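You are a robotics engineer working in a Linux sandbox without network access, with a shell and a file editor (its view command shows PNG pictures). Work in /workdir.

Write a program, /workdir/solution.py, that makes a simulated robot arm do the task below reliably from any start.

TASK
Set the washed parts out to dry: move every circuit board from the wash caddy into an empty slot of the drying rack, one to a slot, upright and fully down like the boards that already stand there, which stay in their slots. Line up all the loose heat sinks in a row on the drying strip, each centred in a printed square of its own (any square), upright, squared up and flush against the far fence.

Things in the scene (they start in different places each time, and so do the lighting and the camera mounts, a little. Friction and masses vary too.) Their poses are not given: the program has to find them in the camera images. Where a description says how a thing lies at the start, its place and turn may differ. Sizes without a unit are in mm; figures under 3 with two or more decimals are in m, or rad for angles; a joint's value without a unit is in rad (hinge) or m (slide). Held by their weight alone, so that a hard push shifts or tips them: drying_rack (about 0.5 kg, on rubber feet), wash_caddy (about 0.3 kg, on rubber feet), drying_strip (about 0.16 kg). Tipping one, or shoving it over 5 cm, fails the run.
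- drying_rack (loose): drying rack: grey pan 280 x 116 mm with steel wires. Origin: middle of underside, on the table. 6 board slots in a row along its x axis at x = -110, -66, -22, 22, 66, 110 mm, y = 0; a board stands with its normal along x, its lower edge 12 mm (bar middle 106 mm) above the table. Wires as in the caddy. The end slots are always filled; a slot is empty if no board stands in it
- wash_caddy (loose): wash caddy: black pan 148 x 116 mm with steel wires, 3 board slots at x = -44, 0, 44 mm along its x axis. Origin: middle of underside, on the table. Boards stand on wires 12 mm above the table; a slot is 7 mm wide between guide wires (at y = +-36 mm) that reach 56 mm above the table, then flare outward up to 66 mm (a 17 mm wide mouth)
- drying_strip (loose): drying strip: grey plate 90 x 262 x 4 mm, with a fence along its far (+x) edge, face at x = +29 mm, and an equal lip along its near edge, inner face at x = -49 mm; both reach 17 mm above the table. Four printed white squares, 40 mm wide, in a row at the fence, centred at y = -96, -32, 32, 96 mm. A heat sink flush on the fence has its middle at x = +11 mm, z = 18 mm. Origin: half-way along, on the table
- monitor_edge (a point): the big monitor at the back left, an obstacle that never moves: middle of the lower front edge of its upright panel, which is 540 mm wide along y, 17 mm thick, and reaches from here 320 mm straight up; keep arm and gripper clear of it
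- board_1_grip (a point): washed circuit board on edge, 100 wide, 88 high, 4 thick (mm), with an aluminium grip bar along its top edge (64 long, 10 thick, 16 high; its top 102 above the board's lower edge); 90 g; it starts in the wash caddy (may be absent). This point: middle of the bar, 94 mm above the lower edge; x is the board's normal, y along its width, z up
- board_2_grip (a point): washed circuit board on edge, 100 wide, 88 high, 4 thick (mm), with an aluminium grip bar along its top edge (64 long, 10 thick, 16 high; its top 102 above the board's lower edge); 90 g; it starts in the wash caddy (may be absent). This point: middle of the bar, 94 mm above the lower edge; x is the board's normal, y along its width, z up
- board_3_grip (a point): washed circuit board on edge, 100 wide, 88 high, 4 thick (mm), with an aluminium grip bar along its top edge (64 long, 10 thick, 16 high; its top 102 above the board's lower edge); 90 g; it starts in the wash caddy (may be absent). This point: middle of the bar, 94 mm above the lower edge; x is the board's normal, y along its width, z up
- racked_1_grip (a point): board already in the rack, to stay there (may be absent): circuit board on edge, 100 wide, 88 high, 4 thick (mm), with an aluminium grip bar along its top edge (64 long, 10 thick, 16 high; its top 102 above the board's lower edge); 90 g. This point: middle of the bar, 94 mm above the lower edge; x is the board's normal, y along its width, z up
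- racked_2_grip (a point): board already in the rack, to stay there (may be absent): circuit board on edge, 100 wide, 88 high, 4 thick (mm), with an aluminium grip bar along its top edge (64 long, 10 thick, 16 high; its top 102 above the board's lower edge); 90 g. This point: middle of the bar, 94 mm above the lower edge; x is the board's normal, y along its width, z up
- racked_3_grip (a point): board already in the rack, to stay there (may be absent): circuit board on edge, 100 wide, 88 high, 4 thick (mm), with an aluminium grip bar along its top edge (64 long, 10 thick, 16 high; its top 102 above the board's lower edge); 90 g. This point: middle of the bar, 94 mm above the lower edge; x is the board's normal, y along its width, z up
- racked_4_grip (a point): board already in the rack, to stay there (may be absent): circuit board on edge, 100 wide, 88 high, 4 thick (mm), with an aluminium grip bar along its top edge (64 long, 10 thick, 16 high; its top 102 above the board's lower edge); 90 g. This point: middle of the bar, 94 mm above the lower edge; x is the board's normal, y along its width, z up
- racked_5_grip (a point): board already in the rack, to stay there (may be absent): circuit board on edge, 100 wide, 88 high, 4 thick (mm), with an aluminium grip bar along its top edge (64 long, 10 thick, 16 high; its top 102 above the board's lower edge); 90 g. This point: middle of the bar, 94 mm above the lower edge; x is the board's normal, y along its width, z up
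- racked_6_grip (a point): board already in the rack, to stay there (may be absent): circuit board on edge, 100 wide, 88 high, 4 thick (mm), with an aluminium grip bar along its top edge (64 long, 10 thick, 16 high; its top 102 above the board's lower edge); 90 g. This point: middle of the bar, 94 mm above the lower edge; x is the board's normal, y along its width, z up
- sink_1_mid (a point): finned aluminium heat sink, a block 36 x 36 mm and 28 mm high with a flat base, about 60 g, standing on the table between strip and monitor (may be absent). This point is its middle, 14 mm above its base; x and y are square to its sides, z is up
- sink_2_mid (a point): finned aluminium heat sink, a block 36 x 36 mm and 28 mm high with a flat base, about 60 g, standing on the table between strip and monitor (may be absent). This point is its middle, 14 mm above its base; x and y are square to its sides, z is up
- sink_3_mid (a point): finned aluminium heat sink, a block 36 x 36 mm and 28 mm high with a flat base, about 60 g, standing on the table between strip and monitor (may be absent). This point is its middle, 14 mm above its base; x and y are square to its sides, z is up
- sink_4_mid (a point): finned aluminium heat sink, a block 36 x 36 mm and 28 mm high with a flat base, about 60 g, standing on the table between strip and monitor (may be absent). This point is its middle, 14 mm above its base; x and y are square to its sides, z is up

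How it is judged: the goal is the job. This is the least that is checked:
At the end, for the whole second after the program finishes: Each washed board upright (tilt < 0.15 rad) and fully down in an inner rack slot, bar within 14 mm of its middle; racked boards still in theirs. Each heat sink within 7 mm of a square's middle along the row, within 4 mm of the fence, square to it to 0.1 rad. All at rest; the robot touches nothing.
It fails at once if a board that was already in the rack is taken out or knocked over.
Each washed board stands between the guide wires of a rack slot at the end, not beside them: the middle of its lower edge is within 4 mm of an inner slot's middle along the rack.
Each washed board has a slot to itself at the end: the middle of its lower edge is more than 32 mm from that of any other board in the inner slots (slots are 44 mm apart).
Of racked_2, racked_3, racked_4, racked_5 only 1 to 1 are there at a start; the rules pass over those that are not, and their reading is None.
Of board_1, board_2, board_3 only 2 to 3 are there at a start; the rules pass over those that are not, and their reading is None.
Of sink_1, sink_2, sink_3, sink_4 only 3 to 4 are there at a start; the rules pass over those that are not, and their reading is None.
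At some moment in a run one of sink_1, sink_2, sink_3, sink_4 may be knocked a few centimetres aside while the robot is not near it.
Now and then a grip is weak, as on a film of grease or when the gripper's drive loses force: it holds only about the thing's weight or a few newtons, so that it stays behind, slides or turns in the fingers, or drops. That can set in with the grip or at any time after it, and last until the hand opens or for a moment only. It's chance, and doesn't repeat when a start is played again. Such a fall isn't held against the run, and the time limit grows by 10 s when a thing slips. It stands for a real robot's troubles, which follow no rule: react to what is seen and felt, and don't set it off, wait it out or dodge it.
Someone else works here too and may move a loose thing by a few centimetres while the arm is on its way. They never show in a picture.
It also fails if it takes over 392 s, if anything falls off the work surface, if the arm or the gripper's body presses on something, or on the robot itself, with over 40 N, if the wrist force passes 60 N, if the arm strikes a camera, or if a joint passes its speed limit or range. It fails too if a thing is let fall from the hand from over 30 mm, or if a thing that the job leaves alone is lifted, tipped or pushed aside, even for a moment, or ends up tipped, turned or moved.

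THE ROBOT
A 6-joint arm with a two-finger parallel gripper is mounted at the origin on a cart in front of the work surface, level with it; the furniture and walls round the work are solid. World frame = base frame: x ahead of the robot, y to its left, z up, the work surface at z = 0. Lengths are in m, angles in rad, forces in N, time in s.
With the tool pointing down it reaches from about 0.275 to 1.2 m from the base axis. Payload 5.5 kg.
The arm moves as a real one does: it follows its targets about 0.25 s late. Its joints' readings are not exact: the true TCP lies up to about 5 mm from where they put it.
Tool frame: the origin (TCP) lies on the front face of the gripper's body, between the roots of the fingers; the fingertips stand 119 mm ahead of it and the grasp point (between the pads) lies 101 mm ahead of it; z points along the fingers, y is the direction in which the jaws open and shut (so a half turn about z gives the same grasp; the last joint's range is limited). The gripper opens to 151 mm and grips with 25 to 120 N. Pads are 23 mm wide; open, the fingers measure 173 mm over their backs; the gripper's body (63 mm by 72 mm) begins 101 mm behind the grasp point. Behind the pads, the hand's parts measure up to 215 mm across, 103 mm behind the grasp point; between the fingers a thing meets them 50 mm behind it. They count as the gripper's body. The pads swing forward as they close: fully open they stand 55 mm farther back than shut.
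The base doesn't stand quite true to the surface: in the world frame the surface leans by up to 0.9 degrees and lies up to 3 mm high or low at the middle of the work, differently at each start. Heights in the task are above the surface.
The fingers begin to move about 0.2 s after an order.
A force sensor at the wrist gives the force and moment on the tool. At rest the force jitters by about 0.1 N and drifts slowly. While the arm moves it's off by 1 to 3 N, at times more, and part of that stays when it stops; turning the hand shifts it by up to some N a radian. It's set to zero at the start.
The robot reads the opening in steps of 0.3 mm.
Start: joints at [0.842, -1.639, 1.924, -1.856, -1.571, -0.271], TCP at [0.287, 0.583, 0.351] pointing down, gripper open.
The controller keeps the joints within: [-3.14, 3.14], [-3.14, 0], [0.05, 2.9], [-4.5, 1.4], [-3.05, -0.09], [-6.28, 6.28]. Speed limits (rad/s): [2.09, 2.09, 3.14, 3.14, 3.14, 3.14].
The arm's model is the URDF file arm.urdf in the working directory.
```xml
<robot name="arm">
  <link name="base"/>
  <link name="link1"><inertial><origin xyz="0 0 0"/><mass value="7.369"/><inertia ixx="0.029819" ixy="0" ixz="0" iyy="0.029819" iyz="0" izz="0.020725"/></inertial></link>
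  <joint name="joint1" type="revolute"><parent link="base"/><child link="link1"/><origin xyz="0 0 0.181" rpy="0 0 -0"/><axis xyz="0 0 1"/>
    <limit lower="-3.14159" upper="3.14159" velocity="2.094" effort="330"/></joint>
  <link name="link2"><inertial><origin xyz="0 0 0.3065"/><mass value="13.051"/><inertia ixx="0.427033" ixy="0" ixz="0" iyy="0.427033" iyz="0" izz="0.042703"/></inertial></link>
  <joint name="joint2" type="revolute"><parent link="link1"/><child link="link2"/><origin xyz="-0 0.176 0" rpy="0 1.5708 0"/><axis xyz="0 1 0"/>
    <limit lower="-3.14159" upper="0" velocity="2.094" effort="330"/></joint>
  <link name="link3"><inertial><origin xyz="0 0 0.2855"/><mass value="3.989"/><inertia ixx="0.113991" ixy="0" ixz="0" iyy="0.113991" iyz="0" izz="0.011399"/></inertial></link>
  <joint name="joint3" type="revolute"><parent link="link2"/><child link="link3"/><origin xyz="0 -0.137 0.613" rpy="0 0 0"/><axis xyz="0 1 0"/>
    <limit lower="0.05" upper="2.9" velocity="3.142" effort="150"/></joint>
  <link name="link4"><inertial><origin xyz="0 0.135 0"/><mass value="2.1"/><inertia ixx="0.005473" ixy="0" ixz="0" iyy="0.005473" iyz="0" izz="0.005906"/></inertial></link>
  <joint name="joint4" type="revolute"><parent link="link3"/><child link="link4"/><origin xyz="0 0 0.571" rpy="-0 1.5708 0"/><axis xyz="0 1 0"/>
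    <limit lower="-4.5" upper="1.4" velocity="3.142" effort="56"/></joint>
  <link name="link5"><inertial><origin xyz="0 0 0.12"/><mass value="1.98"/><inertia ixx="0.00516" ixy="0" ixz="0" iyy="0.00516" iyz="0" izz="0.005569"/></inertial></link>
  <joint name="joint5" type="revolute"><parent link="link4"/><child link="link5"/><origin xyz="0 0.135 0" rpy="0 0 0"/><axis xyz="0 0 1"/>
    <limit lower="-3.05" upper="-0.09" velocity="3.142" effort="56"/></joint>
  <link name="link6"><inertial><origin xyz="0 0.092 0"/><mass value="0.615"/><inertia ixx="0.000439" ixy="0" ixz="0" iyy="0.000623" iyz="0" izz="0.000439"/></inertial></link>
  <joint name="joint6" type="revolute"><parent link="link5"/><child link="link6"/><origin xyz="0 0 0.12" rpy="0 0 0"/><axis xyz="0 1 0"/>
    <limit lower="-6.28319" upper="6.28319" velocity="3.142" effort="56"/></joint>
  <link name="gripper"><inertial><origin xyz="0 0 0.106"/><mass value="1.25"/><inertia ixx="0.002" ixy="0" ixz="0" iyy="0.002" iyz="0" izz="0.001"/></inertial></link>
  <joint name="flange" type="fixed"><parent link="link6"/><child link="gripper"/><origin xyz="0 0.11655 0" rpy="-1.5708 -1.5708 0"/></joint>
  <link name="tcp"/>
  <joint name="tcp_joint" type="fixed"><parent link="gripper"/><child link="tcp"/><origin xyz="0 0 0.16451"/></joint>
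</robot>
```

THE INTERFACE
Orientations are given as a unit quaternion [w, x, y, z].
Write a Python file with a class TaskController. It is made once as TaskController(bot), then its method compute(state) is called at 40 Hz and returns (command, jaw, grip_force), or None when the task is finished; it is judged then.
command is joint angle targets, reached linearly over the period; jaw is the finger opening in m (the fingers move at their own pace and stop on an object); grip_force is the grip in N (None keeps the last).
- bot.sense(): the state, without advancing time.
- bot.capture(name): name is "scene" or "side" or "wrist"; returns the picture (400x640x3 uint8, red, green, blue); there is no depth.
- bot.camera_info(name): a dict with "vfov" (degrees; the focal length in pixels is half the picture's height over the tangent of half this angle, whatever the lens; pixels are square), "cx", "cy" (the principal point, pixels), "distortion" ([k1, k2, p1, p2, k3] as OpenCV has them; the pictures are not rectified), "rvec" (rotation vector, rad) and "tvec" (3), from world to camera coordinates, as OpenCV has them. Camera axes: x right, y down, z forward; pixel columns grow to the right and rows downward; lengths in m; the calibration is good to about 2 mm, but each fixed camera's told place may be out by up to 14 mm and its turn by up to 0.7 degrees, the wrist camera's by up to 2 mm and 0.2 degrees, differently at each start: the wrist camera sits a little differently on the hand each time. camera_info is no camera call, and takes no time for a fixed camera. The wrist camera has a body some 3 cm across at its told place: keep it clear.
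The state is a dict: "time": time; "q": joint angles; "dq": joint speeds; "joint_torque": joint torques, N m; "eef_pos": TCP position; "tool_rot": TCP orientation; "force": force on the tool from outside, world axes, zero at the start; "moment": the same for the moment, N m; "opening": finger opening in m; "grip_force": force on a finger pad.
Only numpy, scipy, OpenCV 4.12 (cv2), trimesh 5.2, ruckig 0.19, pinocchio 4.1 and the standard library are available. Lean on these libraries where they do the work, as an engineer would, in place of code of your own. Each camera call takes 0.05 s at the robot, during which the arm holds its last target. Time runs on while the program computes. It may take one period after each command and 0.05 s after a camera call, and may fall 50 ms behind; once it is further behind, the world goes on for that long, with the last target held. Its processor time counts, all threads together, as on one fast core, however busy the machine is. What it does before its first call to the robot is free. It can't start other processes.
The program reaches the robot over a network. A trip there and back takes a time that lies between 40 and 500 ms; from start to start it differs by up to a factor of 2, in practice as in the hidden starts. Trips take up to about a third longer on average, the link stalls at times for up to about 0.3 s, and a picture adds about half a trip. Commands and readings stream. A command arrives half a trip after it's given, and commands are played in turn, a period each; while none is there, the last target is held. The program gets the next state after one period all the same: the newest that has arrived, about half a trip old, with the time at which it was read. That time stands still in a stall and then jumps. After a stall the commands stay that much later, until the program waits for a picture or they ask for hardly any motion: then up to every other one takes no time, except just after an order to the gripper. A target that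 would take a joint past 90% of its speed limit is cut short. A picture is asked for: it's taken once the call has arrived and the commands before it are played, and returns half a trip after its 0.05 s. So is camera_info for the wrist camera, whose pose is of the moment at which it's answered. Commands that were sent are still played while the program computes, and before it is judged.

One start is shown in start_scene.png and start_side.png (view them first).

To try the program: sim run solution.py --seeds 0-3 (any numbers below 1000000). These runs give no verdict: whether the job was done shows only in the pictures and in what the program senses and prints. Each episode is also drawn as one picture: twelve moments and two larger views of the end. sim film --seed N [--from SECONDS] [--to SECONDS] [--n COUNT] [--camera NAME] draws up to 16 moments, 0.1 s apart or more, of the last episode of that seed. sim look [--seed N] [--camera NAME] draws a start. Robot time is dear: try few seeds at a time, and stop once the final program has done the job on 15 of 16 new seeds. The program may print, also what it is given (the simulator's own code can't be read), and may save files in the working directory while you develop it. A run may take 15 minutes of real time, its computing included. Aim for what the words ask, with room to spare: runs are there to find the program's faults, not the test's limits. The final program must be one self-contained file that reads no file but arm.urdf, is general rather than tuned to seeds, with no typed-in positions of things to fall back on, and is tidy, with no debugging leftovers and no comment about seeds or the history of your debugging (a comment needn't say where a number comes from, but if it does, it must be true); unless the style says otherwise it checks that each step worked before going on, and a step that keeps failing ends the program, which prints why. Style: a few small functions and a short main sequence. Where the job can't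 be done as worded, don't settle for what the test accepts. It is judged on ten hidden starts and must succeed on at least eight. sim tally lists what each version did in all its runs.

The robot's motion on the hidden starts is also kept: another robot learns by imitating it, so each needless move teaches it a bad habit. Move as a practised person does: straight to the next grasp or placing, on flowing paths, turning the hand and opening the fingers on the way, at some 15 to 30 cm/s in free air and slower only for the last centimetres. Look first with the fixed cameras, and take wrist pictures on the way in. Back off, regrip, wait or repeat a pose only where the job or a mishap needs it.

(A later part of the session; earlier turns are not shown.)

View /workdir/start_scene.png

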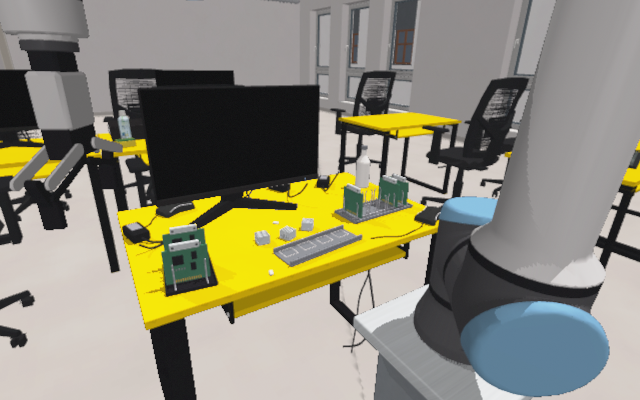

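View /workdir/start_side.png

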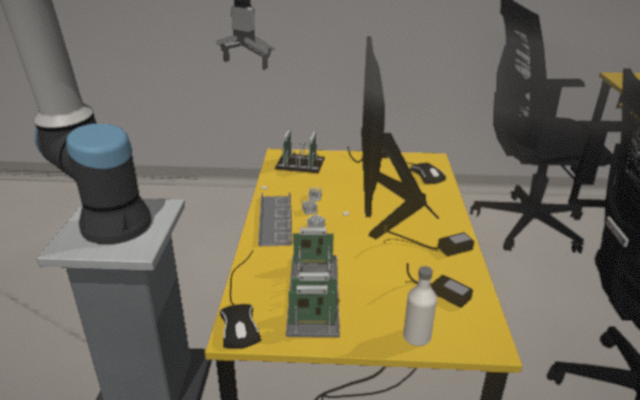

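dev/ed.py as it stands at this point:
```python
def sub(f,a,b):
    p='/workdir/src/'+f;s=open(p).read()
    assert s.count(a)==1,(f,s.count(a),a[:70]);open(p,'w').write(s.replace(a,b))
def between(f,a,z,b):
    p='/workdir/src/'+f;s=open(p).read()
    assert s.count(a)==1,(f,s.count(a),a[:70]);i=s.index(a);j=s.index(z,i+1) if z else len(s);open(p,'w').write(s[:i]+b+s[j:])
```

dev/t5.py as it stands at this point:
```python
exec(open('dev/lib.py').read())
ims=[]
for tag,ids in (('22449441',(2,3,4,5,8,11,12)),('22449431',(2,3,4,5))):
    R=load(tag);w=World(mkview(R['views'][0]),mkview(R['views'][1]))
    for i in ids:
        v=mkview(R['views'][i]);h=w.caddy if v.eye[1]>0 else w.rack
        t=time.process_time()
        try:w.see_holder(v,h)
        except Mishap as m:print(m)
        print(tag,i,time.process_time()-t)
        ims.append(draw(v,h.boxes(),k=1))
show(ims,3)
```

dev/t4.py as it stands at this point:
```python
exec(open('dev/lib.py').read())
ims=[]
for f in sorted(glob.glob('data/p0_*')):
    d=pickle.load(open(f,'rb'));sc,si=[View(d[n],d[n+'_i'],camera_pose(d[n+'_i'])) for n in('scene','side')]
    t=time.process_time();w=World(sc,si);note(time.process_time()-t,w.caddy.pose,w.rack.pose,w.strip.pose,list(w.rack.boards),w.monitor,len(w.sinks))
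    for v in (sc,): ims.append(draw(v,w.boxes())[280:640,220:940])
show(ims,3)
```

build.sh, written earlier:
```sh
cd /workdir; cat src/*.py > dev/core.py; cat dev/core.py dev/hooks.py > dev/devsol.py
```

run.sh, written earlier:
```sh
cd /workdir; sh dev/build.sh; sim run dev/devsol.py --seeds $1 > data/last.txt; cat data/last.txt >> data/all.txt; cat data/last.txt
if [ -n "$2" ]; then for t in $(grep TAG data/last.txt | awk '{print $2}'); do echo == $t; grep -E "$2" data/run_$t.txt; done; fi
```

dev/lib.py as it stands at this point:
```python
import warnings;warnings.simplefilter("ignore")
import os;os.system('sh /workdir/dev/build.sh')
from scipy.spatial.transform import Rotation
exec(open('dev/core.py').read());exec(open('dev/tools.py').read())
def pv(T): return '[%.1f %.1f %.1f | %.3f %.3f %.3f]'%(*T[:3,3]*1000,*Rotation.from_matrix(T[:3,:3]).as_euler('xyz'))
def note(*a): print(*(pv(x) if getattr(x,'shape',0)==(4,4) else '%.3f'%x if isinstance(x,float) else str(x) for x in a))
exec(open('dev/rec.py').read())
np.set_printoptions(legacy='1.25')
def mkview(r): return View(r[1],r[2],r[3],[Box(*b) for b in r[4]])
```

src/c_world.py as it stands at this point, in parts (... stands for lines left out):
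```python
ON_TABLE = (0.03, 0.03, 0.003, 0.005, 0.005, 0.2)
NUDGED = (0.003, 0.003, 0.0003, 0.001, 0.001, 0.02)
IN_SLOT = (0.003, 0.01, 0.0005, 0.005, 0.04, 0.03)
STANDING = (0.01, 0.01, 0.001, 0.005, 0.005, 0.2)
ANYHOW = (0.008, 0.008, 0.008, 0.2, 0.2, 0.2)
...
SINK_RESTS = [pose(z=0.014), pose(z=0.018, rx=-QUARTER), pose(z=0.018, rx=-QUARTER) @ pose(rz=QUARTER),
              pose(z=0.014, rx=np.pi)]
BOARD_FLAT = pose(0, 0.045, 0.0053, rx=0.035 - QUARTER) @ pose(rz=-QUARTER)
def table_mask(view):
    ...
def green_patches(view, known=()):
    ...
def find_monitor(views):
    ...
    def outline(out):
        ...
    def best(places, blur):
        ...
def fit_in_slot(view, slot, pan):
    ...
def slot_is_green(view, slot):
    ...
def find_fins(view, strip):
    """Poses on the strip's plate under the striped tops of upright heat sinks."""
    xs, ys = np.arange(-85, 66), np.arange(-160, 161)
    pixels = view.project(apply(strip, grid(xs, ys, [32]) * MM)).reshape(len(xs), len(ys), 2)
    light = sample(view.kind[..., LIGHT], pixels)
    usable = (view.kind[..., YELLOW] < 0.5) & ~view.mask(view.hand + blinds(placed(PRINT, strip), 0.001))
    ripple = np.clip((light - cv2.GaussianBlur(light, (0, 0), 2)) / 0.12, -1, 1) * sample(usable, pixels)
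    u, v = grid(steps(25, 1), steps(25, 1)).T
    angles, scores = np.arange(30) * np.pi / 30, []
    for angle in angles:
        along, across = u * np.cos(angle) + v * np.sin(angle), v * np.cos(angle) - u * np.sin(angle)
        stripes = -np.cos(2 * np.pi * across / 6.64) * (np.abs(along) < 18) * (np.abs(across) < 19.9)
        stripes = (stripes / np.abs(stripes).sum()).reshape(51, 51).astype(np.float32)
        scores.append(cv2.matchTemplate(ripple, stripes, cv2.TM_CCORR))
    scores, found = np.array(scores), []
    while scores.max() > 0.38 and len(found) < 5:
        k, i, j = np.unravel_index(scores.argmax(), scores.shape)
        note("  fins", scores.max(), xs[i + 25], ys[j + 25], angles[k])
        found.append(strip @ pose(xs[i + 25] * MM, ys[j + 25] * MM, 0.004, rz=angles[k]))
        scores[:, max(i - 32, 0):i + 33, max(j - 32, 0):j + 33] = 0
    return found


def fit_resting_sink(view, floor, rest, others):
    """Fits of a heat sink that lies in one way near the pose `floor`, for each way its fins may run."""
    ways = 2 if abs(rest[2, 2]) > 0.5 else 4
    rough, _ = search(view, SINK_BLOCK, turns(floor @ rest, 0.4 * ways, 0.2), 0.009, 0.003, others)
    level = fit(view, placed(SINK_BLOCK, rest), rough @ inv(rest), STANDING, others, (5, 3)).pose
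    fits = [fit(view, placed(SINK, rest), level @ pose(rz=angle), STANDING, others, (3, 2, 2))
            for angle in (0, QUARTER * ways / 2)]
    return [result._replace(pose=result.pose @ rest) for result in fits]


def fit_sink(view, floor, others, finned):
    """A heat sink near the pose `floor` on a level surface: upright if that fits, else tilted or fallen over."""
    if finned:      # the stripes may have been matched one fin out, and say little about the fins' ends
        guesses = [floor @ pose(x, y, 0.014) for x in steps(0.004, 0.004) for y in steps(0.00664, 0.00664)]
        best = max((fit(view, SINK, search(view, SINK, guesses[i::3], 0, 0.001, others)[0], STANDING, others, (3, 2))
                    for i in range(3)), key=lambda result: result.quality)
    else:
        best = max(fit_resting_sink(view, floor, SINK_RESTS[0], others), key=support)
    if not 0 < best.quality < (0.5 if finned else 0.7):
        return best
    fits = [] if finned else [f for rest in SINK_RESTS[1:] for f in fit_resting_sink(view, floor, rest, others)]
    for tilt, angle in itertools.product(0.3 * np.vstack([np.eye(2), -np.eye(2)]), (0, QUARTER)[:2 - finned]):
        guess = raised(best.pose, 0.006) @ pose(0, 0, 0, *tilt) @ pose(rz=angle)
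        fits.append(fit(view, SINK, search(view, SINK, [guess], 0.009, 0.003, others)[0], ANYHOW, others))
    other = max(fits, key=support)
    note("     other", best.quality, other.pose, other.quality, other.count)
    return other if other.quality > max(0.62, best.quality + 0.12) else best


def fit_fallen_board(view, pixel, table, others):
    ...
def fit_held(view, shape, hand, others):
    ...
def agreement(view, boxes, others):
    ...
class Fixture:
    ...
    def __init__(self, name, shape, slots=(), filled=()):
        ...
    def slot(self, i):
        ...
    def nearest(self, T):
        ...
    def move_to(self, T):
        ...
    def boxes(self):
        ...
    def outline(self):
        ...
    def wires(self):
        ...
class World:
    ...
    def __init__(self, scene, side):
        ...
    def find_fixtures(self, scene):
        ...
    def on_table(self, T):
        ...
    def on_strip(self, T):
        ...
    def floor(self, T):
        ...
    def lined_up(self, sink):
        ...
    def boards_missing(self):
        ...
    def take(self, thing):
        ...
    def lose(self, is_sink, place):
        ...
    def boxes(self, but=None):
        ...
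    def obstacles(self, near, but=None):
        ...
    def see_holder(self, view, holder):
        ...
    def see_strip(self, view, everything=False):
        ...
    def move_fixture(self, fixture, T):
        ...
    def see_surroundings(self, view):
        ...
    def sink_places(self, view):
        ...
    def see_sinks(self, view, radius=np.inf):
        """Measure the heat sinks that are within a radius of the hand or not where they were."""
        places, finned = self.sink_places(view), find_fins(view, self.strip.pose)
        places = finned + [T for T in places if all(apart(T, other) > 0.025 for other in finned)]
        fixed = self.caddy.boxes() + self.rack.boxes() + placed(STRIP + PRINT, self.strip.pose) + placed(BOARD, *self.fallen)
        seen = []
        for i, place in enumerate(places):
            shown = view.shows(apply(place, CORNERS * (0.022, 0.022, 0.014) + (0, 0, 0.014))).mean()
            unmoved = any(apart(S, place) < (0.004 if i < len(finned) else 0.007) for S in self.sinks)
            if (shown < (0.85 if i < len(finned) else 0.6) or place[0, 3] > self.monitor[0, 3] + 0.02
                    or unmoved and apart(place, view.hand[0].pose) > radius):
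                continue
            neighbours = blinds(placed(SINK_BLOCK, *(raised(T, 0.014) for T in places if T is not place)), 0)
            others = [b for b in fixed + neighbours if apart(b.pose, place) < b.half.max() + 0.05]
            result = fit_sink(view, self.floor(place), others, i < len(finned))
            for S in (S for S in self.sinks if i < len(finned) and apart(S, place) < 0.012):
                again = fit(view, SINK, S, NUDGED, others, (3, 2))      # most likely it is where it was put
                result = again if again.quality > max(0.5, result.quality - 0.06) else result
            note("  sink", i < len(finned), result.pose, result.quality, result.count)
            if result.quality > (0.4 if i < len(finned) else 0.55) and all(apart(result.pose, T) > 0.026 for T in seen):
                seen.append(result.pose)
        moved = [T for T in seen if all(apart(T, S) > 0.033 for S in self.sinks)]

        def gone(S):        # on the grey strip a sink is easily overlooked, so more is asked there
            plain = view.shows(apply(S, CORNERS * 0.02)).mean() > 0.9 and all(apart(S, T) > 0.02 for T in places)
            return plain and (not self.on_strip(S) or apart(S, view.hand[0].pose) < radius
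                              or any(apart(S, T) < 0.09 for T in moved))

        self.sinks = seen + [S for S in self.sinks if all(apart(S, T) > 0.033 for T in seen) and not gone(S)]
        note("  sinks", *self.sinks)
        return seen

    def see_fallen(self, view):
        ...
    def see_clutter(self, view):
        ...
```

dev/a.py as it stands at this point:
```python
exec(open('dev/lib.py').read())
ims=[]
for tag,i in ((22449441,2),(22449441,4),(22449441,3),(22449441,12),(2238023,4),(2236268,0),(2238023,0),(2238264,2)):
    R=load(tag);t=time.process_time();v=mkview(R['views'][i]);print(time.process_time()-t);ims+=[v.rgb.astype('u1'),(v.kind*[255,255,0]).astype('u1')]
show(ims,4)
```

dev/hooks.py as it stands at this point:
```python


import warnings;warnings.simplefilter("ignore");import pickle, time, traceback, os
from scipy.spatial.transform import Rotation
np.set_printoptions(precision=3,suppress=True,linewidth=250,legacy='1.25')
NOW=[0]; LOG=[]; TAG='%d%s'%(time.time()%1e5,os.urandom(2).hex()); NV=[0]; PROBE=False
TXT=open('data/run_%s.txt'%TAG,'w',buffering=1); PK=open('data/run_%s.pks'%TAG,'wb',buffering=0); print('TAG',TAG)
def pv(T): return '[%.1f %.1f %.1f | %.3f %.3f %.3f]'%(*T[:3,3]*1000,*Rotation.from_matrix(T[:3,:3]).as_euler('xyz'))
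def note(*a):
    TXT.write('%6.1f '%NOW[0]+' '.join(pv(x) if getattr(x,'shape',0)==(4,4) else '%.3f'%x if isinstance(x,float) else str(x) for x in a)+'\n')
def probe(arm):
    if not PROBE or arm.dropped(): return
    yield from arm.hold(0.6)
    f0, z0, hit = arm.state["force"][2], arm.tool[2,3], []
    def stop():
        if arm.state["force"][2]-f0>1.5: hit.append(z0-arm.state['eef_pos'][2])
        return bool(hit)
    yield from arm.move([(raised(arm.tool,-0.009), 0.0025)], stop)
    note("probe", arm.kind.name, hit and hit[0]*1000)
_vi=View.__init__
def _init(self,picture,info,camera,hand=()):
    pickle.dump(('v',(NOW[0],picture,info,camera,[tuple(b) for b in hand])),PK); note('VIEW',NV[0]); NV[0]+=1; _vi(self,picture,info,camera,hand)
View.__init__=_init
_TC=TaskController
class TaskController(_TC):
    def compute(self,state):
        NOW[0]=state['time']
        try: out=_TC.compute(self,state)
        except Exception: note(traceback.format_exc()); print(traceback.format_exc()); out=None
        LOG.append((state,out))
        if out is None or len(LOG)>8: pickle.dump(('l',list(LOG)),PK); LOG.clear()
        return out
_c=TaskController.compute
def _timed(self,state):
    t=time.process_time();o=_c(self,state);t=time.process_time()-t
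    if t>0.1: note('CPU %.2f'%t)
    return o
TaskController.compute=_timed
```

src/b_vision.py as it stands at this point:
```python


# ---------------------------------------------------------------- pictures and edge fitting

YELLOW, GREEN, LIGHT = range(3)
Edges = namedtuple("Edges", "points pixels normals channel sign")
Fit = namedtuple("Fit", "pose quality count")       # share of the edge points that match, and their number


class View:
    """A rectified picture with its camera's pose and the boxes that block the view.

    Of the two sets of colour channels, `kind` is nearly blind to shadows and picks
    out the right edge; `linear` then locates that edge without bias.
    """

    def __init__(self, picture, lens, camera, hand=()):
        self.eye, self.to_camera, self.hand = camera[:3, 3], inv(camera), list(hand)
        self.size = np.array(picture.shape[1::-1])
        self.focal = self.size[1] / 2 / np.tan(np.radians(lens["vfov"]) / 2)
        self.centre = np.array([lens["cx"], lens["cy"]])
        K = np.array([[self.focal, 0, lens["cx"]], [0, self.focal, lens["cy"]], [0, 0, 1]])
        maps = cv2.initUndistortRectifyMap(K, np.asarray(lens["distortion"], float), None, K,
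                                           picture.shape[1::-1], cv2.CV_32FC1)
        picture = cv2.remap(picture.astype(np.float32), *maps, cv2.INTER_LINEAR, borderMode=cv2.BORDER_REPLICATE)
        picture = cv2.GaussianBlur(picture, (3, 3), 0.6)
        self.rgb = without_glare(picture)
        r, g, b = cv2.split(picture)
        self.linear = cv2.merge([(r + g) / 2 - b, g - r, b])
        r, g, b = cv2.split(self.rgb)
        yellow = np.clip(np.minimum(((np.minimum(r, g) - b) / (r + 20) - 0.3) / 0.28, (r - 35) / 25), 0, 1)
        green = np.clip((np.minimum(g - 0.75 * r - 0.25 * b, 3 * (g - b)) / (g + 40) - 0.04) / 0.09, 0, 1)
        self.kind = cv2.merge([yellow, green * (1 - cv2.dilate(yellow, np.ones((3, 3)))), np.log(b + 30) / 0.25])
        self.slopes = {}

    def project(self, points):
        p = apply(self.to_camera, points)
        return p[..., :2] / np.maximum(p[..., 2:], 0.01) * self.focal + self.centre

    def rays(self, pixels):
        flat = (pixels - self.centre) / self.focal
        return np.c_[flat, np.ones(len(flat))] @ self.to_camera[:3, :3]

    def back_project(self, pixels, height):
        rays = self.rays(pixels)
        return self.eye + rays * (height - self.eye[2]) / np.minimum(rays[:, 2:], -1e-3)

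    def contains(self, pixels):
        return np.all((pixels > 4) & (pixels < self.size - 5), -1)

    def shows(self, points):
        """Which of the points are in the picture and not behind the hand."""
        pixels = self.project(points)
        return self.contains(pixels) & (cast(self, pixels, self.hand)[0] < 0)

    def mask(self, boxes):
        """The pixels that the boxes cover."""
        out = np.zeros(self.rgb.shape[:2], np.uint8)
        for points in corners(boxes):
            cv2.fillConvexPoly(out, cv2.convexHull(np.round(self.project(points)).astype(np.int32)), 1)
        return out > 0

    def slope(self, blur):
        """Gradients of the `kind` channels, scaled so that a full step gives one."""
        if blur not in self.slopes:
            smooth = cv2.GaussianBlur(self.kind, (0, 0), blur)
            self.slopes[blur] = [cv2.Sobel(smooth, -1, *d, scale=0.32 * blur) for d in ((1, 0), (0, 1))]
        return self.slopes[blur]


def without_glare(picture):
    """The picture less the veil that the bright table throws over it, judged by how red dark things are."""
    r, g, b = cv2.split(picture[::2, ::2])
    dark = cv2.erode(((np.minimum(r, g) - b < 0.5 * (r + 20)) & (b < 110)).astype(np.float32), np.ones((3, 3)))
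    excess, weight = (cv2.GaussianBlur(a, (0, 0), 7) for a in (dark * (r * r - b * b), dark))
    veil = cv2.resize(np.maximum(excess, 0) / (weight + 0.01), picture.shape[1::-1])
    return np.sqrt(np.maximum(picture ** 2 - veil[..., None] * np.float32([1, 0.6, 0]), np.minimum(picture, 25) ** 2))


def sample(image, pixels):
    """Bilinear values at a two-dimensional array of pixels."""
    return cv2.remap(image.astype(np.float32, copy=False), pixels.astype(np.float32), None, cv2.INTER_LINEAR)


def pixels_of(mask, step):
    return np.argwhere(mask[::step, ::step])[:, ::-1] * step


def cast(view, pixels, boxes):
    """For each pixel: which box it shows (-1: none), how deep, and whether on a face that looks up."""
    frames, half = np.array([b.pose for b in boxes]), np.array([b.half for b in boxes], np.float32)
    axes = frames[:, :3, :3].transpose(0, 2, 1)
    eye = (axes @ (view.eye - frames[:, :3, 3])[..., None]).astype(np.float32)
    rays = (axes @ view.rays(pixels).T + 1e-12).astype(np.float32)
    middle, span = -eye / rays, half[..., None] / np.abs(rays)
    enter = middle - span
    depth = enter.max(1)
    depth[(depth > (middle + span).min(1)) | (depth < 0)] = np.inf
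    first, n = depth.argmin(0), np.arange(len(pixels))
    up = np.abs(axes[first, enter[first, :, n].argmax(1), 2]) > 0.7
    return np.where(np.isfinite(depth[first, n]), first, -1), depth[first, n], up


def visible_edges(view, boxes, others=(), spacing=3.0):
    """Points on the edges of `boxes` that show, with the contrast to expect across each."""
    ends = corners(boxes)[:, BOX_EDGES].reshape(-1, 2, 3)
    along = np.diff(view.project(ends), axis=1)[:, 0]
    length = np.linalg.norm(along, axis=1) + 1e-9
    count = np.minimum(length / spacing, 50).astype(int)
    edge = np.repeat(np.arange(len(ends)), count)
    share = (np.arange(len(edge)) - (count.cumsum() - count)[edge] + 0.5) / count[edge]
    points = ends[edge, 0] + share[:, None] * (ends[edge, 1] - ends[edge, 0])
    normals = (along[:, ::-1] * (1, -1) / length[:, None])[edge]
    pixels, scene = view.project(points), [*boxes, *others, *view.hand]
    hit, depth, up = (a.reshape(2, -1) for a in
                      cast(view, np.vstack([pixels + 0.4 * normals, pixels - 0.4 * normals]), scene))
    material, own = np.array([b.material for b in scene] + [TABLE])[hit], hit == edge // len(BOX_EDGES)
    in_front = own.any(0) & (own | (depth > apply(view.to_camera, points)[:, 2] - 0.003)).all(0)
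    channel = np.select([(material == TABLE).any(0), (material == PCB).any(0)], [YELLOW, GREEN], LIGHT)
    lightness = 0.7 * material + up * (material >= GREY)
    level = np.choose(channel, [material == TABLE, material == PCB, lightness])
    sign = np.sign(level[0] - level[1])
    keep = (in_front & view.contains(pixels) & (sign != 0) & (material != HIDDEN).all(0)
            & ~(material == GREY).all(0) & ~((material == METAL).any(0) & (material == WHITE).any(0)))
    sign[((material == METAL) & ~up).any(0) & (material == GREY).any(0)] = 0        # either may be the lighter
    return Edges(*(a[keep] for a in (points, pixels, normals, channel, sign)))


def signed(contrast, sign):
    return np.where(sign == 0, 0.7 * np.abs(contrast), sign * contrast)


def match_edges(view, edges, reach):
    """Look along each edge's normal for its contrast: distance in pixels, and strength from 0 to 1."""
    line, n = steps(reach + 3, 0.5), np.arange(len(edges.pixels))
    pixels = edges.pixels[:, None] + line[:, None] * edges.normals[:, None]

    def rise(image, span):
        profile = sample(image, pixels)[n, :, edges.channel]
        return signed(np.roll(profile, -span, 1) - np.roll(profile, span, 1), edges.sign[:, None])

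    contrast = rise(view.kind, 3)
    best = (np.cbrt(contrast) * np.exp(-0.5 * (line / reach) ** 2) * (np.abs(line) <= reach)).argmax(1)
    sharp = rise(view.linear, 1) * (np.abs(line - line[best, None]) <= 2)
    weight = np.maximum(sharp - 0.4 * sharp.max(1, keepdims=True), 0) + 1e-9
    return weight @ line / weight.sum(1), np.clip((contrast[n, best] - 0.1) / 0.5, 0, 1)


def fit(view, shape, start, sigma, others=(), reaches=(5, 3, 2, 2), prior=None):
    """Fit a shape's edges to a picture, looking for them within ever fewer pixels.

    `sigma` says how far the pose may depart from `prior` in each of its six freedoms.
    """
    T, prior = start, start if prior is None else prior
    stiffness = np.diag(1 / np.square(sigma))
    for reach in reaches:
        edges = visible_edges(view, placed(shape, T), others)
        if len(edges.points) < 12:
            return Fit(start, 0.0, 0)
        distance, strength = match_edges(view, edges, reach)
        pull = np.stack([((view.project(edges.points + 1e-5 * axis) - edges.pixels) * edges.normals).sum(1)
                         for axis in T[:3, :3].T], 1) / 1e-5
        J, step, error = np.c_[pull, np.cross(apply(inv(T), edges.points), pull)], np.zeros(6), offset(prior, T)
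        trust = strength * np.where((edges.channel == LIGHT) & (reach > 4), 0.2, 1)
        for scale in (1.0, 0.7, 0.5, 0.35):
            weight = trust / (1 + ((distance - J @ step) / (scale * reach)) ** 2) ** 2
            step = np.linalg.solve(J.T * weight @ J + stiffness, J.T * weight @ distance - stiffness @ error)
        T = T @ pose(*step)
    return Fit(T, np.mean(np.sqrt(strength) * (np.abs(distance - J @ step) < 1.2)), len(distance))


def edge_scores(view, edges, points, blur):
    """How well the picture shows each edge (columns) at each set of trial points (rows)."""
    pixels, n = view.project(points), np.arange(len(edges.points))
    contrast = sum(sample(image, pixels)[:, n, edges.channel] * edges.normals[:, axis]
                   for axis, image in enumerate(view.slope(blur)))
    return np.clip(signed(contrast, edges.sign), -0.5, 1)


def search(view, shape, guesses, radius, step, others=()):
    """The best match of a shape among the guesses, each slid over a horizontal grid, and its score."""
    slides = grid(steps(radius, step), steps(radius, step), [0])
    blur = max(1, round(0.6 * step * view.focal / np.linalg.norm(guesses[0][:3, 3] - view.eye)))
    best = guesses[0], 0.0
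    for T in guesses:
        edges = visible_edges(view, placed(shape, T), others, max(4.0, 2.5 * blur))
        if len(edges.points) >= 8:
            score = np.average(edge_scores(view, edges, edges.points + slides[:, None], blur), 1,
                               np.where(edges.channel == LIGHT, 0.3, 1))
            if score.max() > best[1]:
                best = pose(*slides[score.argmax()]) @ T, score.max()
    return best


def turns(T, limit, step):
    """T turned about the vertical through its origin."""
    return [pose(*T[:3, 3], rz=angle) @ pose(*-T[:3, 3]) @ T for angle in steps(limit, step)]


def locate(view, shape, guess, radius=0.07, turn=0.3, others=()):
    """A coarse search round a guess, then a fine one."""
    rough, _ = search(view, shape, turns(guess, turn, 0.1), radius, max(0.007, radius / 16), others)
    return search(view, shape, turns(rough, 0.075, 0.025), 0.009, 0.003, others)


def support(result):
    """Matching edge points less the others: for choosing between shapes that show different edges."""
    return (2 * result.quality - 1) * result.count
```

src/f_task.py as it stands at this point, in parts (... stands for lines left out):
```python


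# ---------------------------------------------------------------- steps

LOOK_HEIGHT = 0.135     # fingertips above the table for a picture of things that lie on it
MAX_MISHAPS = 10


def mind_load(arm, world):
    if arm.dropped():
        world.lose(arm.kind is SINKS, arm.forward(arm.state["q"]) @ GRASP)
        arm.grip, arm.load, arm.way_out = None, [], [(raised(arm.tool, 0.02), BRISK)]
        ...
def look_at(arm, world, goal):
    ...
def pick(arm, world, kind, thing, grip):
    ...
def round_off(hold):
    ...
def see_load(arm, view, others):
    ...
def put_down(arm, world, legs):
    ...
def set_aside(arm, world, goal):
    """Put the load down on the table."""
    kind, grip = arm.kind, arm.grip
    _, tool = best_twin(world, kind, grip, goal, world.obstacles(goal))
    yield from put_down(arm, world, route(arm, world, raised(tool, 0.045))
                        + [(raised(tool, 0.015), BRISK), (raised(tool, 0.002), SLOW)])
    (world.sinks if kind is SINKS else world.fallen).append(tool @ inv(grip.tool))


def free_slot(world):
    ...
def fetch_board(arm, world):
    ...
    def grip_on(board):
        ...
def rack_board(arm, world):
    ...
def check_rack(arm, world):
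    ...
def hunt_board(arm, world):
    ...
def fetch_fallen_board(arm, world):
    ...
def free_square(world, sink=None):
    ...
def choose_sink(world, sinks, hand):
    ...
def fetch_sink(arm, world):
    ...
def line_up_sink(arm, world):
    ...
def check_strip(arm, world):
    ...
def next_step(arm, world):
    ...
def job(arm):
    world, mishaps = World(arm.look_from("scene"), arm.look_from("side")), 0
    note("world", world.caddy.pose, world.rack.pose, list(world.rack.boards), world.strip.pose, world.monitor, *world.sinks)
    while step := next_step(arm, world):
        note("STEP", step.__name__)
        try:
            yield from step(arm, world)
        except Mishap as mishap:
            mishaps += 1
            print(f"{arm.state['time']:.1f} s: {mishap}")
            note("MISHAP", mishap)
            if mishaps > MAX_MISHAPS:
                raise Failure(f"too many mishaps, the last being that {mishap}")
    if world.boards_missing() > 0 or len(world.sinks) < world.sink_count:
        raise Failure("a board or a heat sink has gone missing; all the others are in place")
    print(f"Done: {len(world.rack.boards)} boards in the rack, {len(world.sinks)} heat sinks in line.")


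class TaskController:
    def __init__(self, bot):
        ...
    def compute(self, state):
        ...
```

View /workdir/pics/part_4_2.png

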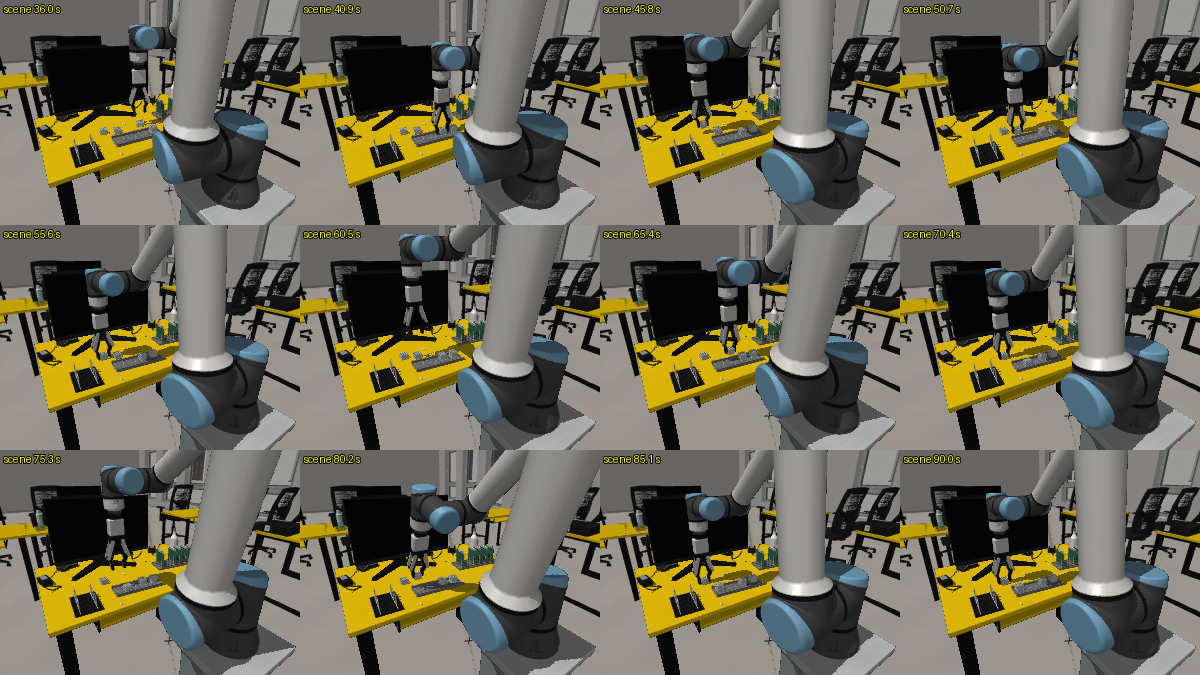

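```bash
cd /workdir; cat > dev/fins.py <<'E'
import re,sys,os
os.system('sh dev/build.sh')
src=open('dev/core.py').read().replace('scores.max() > 0.38','scores.max() > 0.30').replace('note("  fins", scores.max()','FS.append(scores.max()) #')
exec(open('dev/lib.py').read()); FS=[]; exec(src); _note=note; note=lambda *a:None
def stripes(view,T):
    across=steps(0.0166,0.00083)
    pts=apply(T,grid(steps(0.015,0.0015),across,[0.014]))
    L=sample(view.kind[...,LIGHT],view.project(pts).reshape(-1,len(across),2))
    # each fin top against the gaps on both sides
    d=L[:,0::8][:,:-1]-L[:,4::8], L[:,0::8][:,1:]-L[:,4::8]
    d=np.median(np.hstack(d),0)
    return np.sort(d)[[1,4]]
rows=[]
for tag in sys.argv[1:]:
    R=load(tag);txt=open('data/run_%s.txt'%tag,errors='ignore').read().split('\n');cur=None;P={}
    for l in txt:
        m=re.search(r'VIEW (\d+)',l)
        if m:cur=int(m[1])
        m=re.match(r' *[\d.]+ strip \[([^\]]*)\]',l)
        if m:
            v=[float(x) for x in m[1].replace('|',' ').split()];T=np.eye(4);T[:3,3]=np.array(v[:3])/1e3;T[:3,:3]=Rotation.from_euler('xyz',v[3:]).as_matrix();P[cur]=T
    for i in range(min(P),len(R['views'])):
        S=P[max(k for k in P if k<=i)];v=mkview(R['views'][i]);FS.clear()
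        if i not in P:S=fit(v,STRIP,S,NUDGED,(),(5,3,2)).pose
        F=find_fins(v,S)
        for T,s in zip(F,FS):
            shown=v.shows(apply(T,CORNERS*(0.022,0.022,0.014)+(0,0,0.014))).mean()
            if shown<.85:continue
            r=fit_sink(v,T,placed(STRIP+PRINT,S)+blinds(placed(SINK_BLOCK,*(raised(U,.014) for U in F if U is not T)),0),True)
            print(tag,i,'%.2f q %.2f'%(s,r.quality),stripes(v,r.pose).round(2),pv(inv(S)@r.pose))
E
sed -i 's|np.log(b + 30) / 0.25|np.log(b + 30) / 0.12|' src/b_vision.py; sed -i 's|(0, 0), 2)) / 0.12, -1, 1)|(0, 0), 2)) / 0.25, -1, 1)|; s|\[0\], STANDING, others, (3, 2))$|[0], ON_PLATE, others, (3, 2))|; s|^ANYHOW|ON_PLATE = (0.01, 0.01, 0.0001, 0.0005, 0.0005, 0.2)\nANYHOW|' src/c_world.py; python dev/fins.py 22514450 22514448 22498121 22449431 22449441 | sort -k5 -n
```

```text
22514450 11 0.34 q 0.57 [0.14 0.29] [9.1 -95.2 18.0 | 0.000 -0.000 1.472]
22449441 24 0.32 q 0.62 [0.49 1.06] [13.0 -74.2 22.4 | 0.196 -0.022 1.727]
22449441 24 0.35 q 0.63 [0.35 0.76] [13.8 -107.8 31.4 | -0.256 -0.216 1.468]
22514450 19 0.52 q 0.74 [0.45 0.52] [3.8 28.4 18.0 | -0.000 -0.000 1.567]
22514450 20 0.58 q 0.75 [0.52 0.56] [10.3 28.9 18.0 | 0.000 0.000 1.574]
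22498121 15 0.65 q 0.79 [1.65 2.85] [11.0 31.6 18.0 | -0.000 0.000 -0.006]
22514450 19 0.56 q 0.81 [0.53 0.55] [10.6 -32.8 18.0 | 0.000 -0.000 1.582]
22449441 24 0.61 q 0.82 [1.27 1.45] [11.5 -41.8 18.0 | 0.000 -0.000 1.586]
22498121 16 0.51 q 0.83 [1.83 2.65] [11.0 31.5 18.0 | -0.000 0.000 0.002]
22514448 15 0.82 q 0.83 [3.6  3.92] [10.8 92.9 18.0 | 0.000 -0.000 1.571]
22449441 16 0.83 q 0.84 [4.63 4.81] [10.8 -96.4 18.0 | -0.000 -0.000 1.567]
22449441 18 0.85 q 0.84 [4.58 4.67] [11.0 -32.6 18.0 | 0.000 -0.000 1.573]
22498121 12 0.86 q 0.85 [4.8  4.81] [11.0 -96.8 18.0 | -0.000 -0.000 1.573]
22498121 14 0.86 q 0.85 [4.7  4.74] [11.2 -32.3 18.0 | -0.000 -0.000 1.575]
22498121 14 0.80 q 0.86 [4.59 4.7 ] [11.2 -96.9 18.0 | 0.000 0.000 1.578]
22498121 15 0.75 q 0.86 [3.62 3.89] [11.5 -93.0 18.0 | 0.000 -0.000 1.575]
22514448 15 0.84 q 0.86 [5.46 5.57] [10.9 -93.0 18.0 | 0.000 0.000 1.573]
22449441 18 0.84 q 0.87 [4.4  4.56] [10.9 -96.7 18.0 | 0.000 0.000 1.570]
22449441 21 0.66 q 0.87 [1.02 1.11] [11.2 -96.0 18.0 | 0.000 -0.000 1.566]
22514450 19 0.81 q 0.87 [4.33 4.52] [10.7 -93.1 18.0 | 0.000 -0.000 1.570]
22514450 20 0.66 q 0.89 [4.73 4.9 ] [10.6 -32.8 18.0 | -0.000 0.000 1.576]
22449441 26 0.65 q 0.91 [1.04 1.31] [11.2 -96.0 18.0 | 0.000 -0.000 1.569]
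22498121 15 0.75 q 0.91 [3.93 3.98] [11.5 -32.5 18.0 | 0.000 -0.000 1.572]
22498121 16 0.77 q 0.91 [3.91 3.99] [11.4 -97.0 18.0 | -0.000 -0.000 1.577]
22514448 12 0.82 q 0.91 [7.07 7.12] [10.6 -32.4 18.0 | 0.000 -0.000 1.569]
22514448 15 0.87 q 0.91 [5.52 5.77] [10.9 32.0 18.0 | -0.000 0.000 1.574]
22514450 12 0.80 q 0.91 [5.63 5.72] [10.6 -96.7 18.0 | -0.000 -0.000 1.578]
22449441 26 0.75 q 0.92 [1.52 2.62] [11.5 31.9 18.0 | -0.000 0.000 0.006]
22498121 16 0.77 q 0.92 [4.08 4.24] [11.5 -32.1 18.0 | -0.000 -0.000 1.573]
22514448 14 0.79 q 0.92 [6.97 7.08] [10.6 -32.6 18.0 | -0.000 0.000 1.571]
22514448 14 0.80 q 0.92 [6.95 7.11] [10.6 31.9 18.0 | -0.000 -0.000 1.577]
22514450 15 0.78 q 0.92 [5.65 5.68] [10.6 -32.8 18.0 | -0.000 0.000 1.576]
22514450 15 0.80 q 0.92 [5.11 5.33] [10.7 -97.0 18.0 | -0.000 -0.000 1.578]
22514450 19 0.82 q 0.92 [5.09 5.16] [10.5 95.2 18.0 | 0.000 0.000 0.010]
22514450 18 0.78 q 0.93 [5.6  5.69] [10.2 31.7 18.0 | -0.000 0.000 1.571]
22449441 21 0.77 q 0.94 [1.62 2.61] [11.7 31.9 18.0 | -0.000 0.000 0.006]
22514448 10 0.83 q 0.95 [7.17 7.2 ] [10.7 -96.2 18.0 | -0.000 -0.000 1.574]
22514448 12 0.84 q 0.95 [6.95 7.14] [10.8 -96.3 18.0 | 0.000 -0.000 1.577]
22514450 18 0.83 q 0.95 [5.16 5.33] [10.3 -32.3 18.0 | -0.000 -0.000 1.576]
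22514450 20 0.77 q 0.96 [4.45 4.57] [10.6 -97.2 18.0 | -0.000 -0.000 1.575]
22514450 20 0.79 q 0.96 [5.31 5.39] [10.7 95.2 18.0 | 0.000 0.000 0.011]
22449441 19 0.83 q 0.98 [3.26 3.29] [11.0 31.0 18.0 | 0.000 0.000 -0.003]
22449441 21 0.67 q 0.99 [1.08 1.8 ] [11.4 -35.5 18.0 | -0.000 0.000 1.573]
22449441 26 0.67 q 0.99 [1.32 1.67] [11.4 -35.5 18.0 | -0.000 0.000 1.579]
22514448 15 0.86 q 0.99 [5.81 6.16] [10.8 -31.9 18.0 | -0.000 -0.000 1.567]
```

```bash
cd /workdir; cat > /tmp/e3.py <<'E'
import sys;sys.path.insert(0,'/workdir/dev')
from ed import *
W='c_world.py';T='f_task.py'
sub(W,'def fit_resting_sink(','''def shows_fins(view, sink):
    """Whether nearly every fin's top is lighter than the gaps beside it."""
    points = apply(sink, grid(steps(0.015, 0.0015), steps(0.0166, 0.00332), [0.014]))
    light = sample(view.kind[..., LIGHT], view.project(points).reshape(-1, 11, 2))
    rises = np.median(np.hstack([light[:, :-1:2] - light[:, 1::2], light[:, 2::2] - light[:, 1::2]]), 0)
    note("     rises", np.sort(rises)[[1, 4]])
    return np.sort(rises)[1] > 0.22


def fit_resting_sink(''')
sub(W,'''    if not 0 < best.quality < (0.5 if finned else 0.7):
        return best''','''    if best.quality > 0.68 and shows_fins(view, best.pose) or best.quality == 0:
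        return best''')
sub(W,"other.quality > max(0.62, best.quality + 0.12)","other.quality > max(0.68, best.quality + 0.1)")
sub(W,'''again = fit(view, SINK, S, NUDGED, others, (3, 2))      # most likely it is where it was put
                result = again if again.quality > max(0.5, result.quality - 0.06) else result''',
'''again = fit(view, SINK, raised(self.floor(S), 0.014), ON_PLATE, others, (2, 2))
                result = again if again.quality > result.quality - 0.06 else result     # likely still there''')
sub(W,"result.quality > (0.4 if i < len(finned) else 0.55) and","result.quality > 0.62 and")
sub(W,"""plain = view.shows(apply(S, CORNERS * 0.02)).mean() > 0.9 and all(apart(S, T) > 0.02 for T in places)
            return plain and (not self.on_strip(S) or apart(S, view.hand[0].pose) < radius
                              or any(apart(S, T) < 0.09 for T in moved))""",
"""if view.shows(apply(S, CORNERS * 0.02)).mean() < 0.9 or S[2, 2] > 0.9 and shows_fins(view, S):
                return False
            if self.on_strip(S):
                return apart(S, view.hand[0].pose) < radius or any(apart(S, T) < 0.09 for T in moved)
            return all(apart(S, T) > 0.02 for T in places)""")
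sub(T,"(raised(tool, 0.002), SLOW)","(raised(tool, 0.006), SLOW)")
sub(T,"MAX_MISHAPS = 10","MAX_MISHAPS, MAX_STEPS = 10, 50")
sub(T,'''    while step := next_step(arm, world):
''','''    for count in itertools.count():
        step = next_step(arm, world)
        if step is None:
            break
        if count == MAX_STEPS:
            raise Failure(f"the work makes no headway; the next step would be {step.__name__}")
''')
E
python /tmp/e3.py; cat > dev/t6.py <<'E'
exec(open('dev/lib.py').read())
R=load('22514450')
for i,ps in ((9,[(581,0),(520,26),(539,130)]),(13,[(556,307)]),(14,[(520,26)]),(15,[(559,282)]),(16,[(558,281)]),(17,[(562,280)])):
    v=mkview(R['views'][i])
    for p in ps:
        r=fit_sink(v,pose(p[0]/1e3+.002,p[1]/1e3-.002,-.002),[],False);note(i,r.pose,r.quality)
E
python dev/t6.py; python dev/t5.py | grep -v boards| cut -c1-220 | grep -v ^224; python dev/t4.py | awk '{print $NF}' | xargs
```

```text
     rises [0.522  0.5928]
9 [581.3 -0.1 12.7 | -0.006 0.001 1.254] 0.934
     rises [0.0707 0.2597]
     other 0.806 [520.6 26.5 17.0 | -0.029 -0.003 1.270] 0.908 194
9 [520.6 26.5 17.0 | -0.029 -0.003 1.270] 0.908
     rises [0.0649 0.7756]
     other 0.983 [539.2 130.1 13.8 | -0.010 -0.013 1.326] 0.985 251
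9 [539.5 130.6 12.3 | -0.005 -0.004 1.326] 0.983
     rises [-0.0728  0.0008]
     other 0.707 [556.0 308.5 17.3 | -0.018 0.011 1.640] 0.686 193
13 [556.0 307.5 13.5 | -0.001 0.000 1.639] 0.707
     rises [0.5499 0.5684]
14 [520.6 26.1 12.2 | -0.006 -0.002 1.274] 0.863
     other 0.285 [558.6 282.5 14.2 | 1.740 1.558 0.185] 0.990 204
15 [558.6 282.5 14.2 | 1.740 1.558 0.185] 0.990
     other 0.552 [558.3 280.3 16.9 | 1.184 1.565 -0.386] 0.892 180
16 [558.3 280.3 16.9 | 1.184 1.565 -0.386] 0.892
     rises [-0.0978  0.1071]
     other 0.739 [560.6 279.9 17.3 | -0.022 -0.041 -0.006] 0.708 227
17 [562.0 280.3 13.0 | -0.001 -0.003 -0.004] 0.739
caddy [495.5 312.2 -0.4 | -0.000 0.001 -0.048] 0.975 was [491.2 323.3 0.0 | 0.000 0.000 -0.125] [(0, 0.96, True), (1, 0.92, True), (2, 0.76, True)]
rack [569.2 -271.7 1.3 | -0.002 -0.001 -1.440] 0.933 was [565.4 -252.6 0.0 | 0.000 0.000 -1.425] [(0, 0.85, True), (1, 0.18, False), (2, 0.08, False), (3, 0.23, False), (4, 0.95, True), (5, 0.9, True)]
caddy [497.4 312.1 -0.3 | -0.004 0.000 -0.051] 0.981 was [495.5 312.2 -0.4 | -0.000 0.001 -0.048] [(0, 0.93, True), (1, 0.13, False), (2, 0.65, True)]
rack [568.4 -270.3 2.1 | 0.001 -0.003 -1.440] 1.000 was [569.2 -271.7 1.3 | -0.002 -0.001 -1.440] [(0, 0.82, True), (1, 0.07, False), (2, 0.87, True), (3, 0.13, False), (4, 0.91, True), (5, 0.85, True)]
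caddy [497.4 312.2 -0.4 | -0.004 0.000 -0.051] 0.971 was [497.4 312.1 -0.3 | -0.004 0.000 -0.051] [(0, 0.92, True), (1, 0.12, False), (2, 0.65, True)]
rack [568.8 -269.9 1.4 | -0.002 -0.004 -1.440] 0.922 was [568.4 -270.3 2.1 | 0.001 -0.003 -1.440] [(0, 0.79, True), (1, 0.21, False), (2, 0.74, True), (3, 0.39, False), (4, 0.91, True), (5, 0.83, True)]
rack [568.7 -269.3 1.7 | -0.003 -0.004 -1.440] 0.965 was [568.8 -269.9 1.4 | -0.002 -0.004 -1.440] [(0, 0.68, True), (1, 0.11, False), (2, 0.9, True), (3, 0.93, True), (4, 0.88, True), (5, 0.84, True)]
caddy [466.1 366.0 1.5 | 0.001 -0.001 -0.066] 0.988 was [452.2 382.0 0.0 | 0.000 0.000 -0.075] [(0, 0.23, False), (1, 0.64, True), (2, 0.81, True)]
rack [620.7 -259.6 -2.1 | 0.002 -0.001 1.442] 0.931 was [588.1 -227.1 0.0 | 0.000 0.000 1.425] [(0, 0.87, True), (1, 0.11, False), (2, 0.34, True), (3, 0.1, False), (4, 0.16, False), (5, 0.74, True)]
caddy [465.3 366.8 0.9 | 0.005 0.001 -0.068] 0.925 was [466.1 366.0 1.5 | 0.001 -0.001 -0.066] [(0, 0.16, False), (1, 0.12, False), (2, 0.93, True)]
rack [620.7 -259.8 -1.7 | 0.003 -0.004 1.442] 0.957 was [620.7 -259.6 -2.1 | 0.002 -0.001 1.442] [(0, 0.81, True), (1, 0.92, False), (2, 0.9, True), (3, 0.33, True), (4, 0.05, False), (5, 0.78, True)]
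3 4 3 4 4 4 3 3 4 3 3 4
```

```bash
cd /workdir; cat > /tmp/e4.py <<'E'
import sys;sys.path.insert(0,'/workdir/dev')
from ed import *
W='c_world.py';T='f_task.py'
sub(W,'''    if best.quality > 0.68 and shows_fins(view, best.pose) or best.quality == 0:
        return best''','''    if best.quality > 0.78 or best.quality > 0.68 and shows_fins(view, best.pose) or best.quality == 0:
        return best''')
sub(W,"other = max(fits, key=support)","other = max((f for f in fits if f.pose[2, 2] < 0.99), key=support, default=best)")
sub(W,"other.quality > max(0.68, best.quality + 0.1)","other.quality > max(0.7, best.quality + 0.18)")
E
python /tmp/e4.py; python dev/t6.py | grep -v rises;  sh dev/run.sh 2,3,6,7 'MISH|Trace|strip \[.*\[.*\[.*\[|other'
```

```text
9 [581.3 -0.1 12.7 | -0.006 0.001 1.254] 0.934
9 [521.0 26.4 12.4 | -0.005 0.001 1.273] 0.806
9 [539.5 130.6 12.3 | -0.005 -0.004 1.326] 0.983
     other 0.707 [555.7 307.4 13.3 | -3.141 0.000 0.066] 0.837 95
13 [556.0 307.5 13.5 | -0.001 0.000 1.639] 0.707
14 [520.6 26.1 12.2 | -0.006 -0.002 1.274] 0.863
     other 0.285 [558.6 282.5 14.2 | 1.740 1.558 0.185] 0.990 204
15 [558.6 282.5 14.2 | 1.740 1.558 0.185] 0.990
     other 0.552 [558.3 280.3 16.9 | 1.184 1.565 -0.386] 0.892 180
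16 [558.3 280.3 16.9 | 1.184 1.565 -0.386] 0.892
     other 0.739 [558.3 279.9 17.3 | -0.023 -0.229 -0.009] 0.661 184
17 [562.0 280.3 13.0 | -0.001 -0.003 -0.004] 0.739
seed 2: ran (60.55 s, 4.22 s of it while the program computed)
  peaks (forces smoothed over 0.04 s; joint_speed as a share of its limit): {'wrist_N': 6.97, 'joint_speed': 0.38}; upsets: ['sink_1 was moved 19 mm at 4.7 s']
  printed:
    TAG 25772d48a
    57.6 s: a heat sink is not where it was
    Done: 5 boards in the rack, 4 heat sinks in line.
seed 3: ran (89.02 s, 4.91 s of it while the program computed)
  peaks (forces smoothed over 0.04 s; joint_speed as a share of its limit): {'wrist_N': 53.59, 'joint_speed': 0.6}; upsets: ['sink_1 was moved 25 mm at 7.2 s', 'sink_4 knocked at 34.5 s']
  printed:
    TAG 257724272
    30.3 s: a board slipped out of the fingers
    Done: 6 boards in the rack, 4 heat sinks in line.
seed 6: ran (72.87 s, 3.9 s of it while the program computed)
  peaks (forces smoothed over 0.04 s; joint_speed as a share of its limit): {'wrist_N': 5.43, 'joint_speed': 0.38}; upsets: ['sink_1 knocked at 20.4 s']
  printed:
    TAG 2577242fb
    Done: 6 boards in the rack, 4 heat sinks in line.
seed 7: ran (34.11 s, 1.57 s of it while the program computed)
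  peaks (forces smoothed over 0.04 s; joint_speed as a share of its limit): {'wrist_N': 3.15, 'joint_speed': 0.39}; upsets: ['sink_3 knocked at 31.2 s']
  printed:
    TAG 25772ba50
    17.9 s: a board slipped out of the fingers
    Stopped: no slot of the rack is empty
seed 2 drawn, picture: /workdir/pics/film_31_2.png
seed 3 drawn, picture: /workdir/pics/film_31_3.png
seed 6 drawn, picture: /workdir/pics/film_31_6.png
seed 7 drawn, picture: /workdir/pics/film_31_7.png
4 run
== 25772d48a
  26.8      other 0.262 [492.4 -19.8 13.4 | -3.137 0.001 -0.094] 0.529 91
  26.8      other 0.278 [496.5 26.1 13.6 | -3.138 -0.001 -0.087] 0.584 85
  26.8      other 0.245 [500.8 74.5 13.7 | -3.138 -0.001 -0.080] 0.444 98
  26.8      other 0.280 [504.7 118.7 13.9 | -3.138 -0.001 -0.083] 0.449 95
  49.8      other 0.608 [491.6 32.5 13.8 | -0.031 0.252 1.356] 0.681 195
  49.8      other 0.568 [496.7 94.0 11.3 | -0.014 -0.444 1.393] 0.537 249
  49.8      other 0.549 [500.5 125.1 22.7 | -0.048 -0.226 1.502] 0.821 146
  57.2 MISHAP a heat sink is not where it was
  58.5 strip [487.0 93.7 -1.4 | 0.002 0.002 -0.084] 0.997 ['[10.4 31.3 18.2 | -0.000 -0.001 1.567]True', '[10.7 -32.2 18.1 | -0.000 -0.001 1.567]True', '[10.5 96.2 18.3 | -0.000 -0.001 1.567]True', '[10.6 -96.7 18.1 | -0.000 -0.001 1.564]True']
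== 257724272
  30.3 MISHAP a board slipped out of the fingers
  65.2      other 0.657 [556.1 307.4 13.0 | 3.140 -0.005 0.064] 0.770 100
  69.4      other 0.644 [442.5 88.7 22.5 | -0.118 0.238 1.519] 0.848 293
  73.0      other 0.665 [449.3 96.9 17.0 | -0.146 -0.274 1.647] 0.602 222
  87.0 strip [437.6 60.0 -4.8 | -0.006 -0.007 -0.014] 1.000 ['[10.9 -97.3 17.4 | -0.000 -0.005 1.575]True', '[11.0 95.4 18.4 | -0.005 0.000 -3.133]True', '[10.8 -32.8 17.8 | -0.000 -0.005 1.582]True', '[10.4 31.2 18.1 | 0.000 -0.005 1.562]True']
== 2577242fb
  62.8      other 0.625 [494.6 -5.9 19.1 | -0.010 -0.263 1.642] 0.802 233
  66.6      other 0.618 [499.6 -60.8 14.7 | -0.314 -0.017 1.671] 0.743 326
  70.7 strip [473.4 27.0 3.3 | -0.007 0.003 0.084] 0.993 ['[11.1 -32.8 17.8 | -0.000 -0.006 1.571]True', '[11.0 31.2 18.2 | -0.000 -0.006 1.568]True', '[11.1 -96.8 17.4 | -0.000 -0.006 1.575]True', '[11.0 95.6 18.6 | -0.000 -0.006 1.569]True']
== 25772ba50
  17.9 MISHAP a board slipped out of the fingers
```

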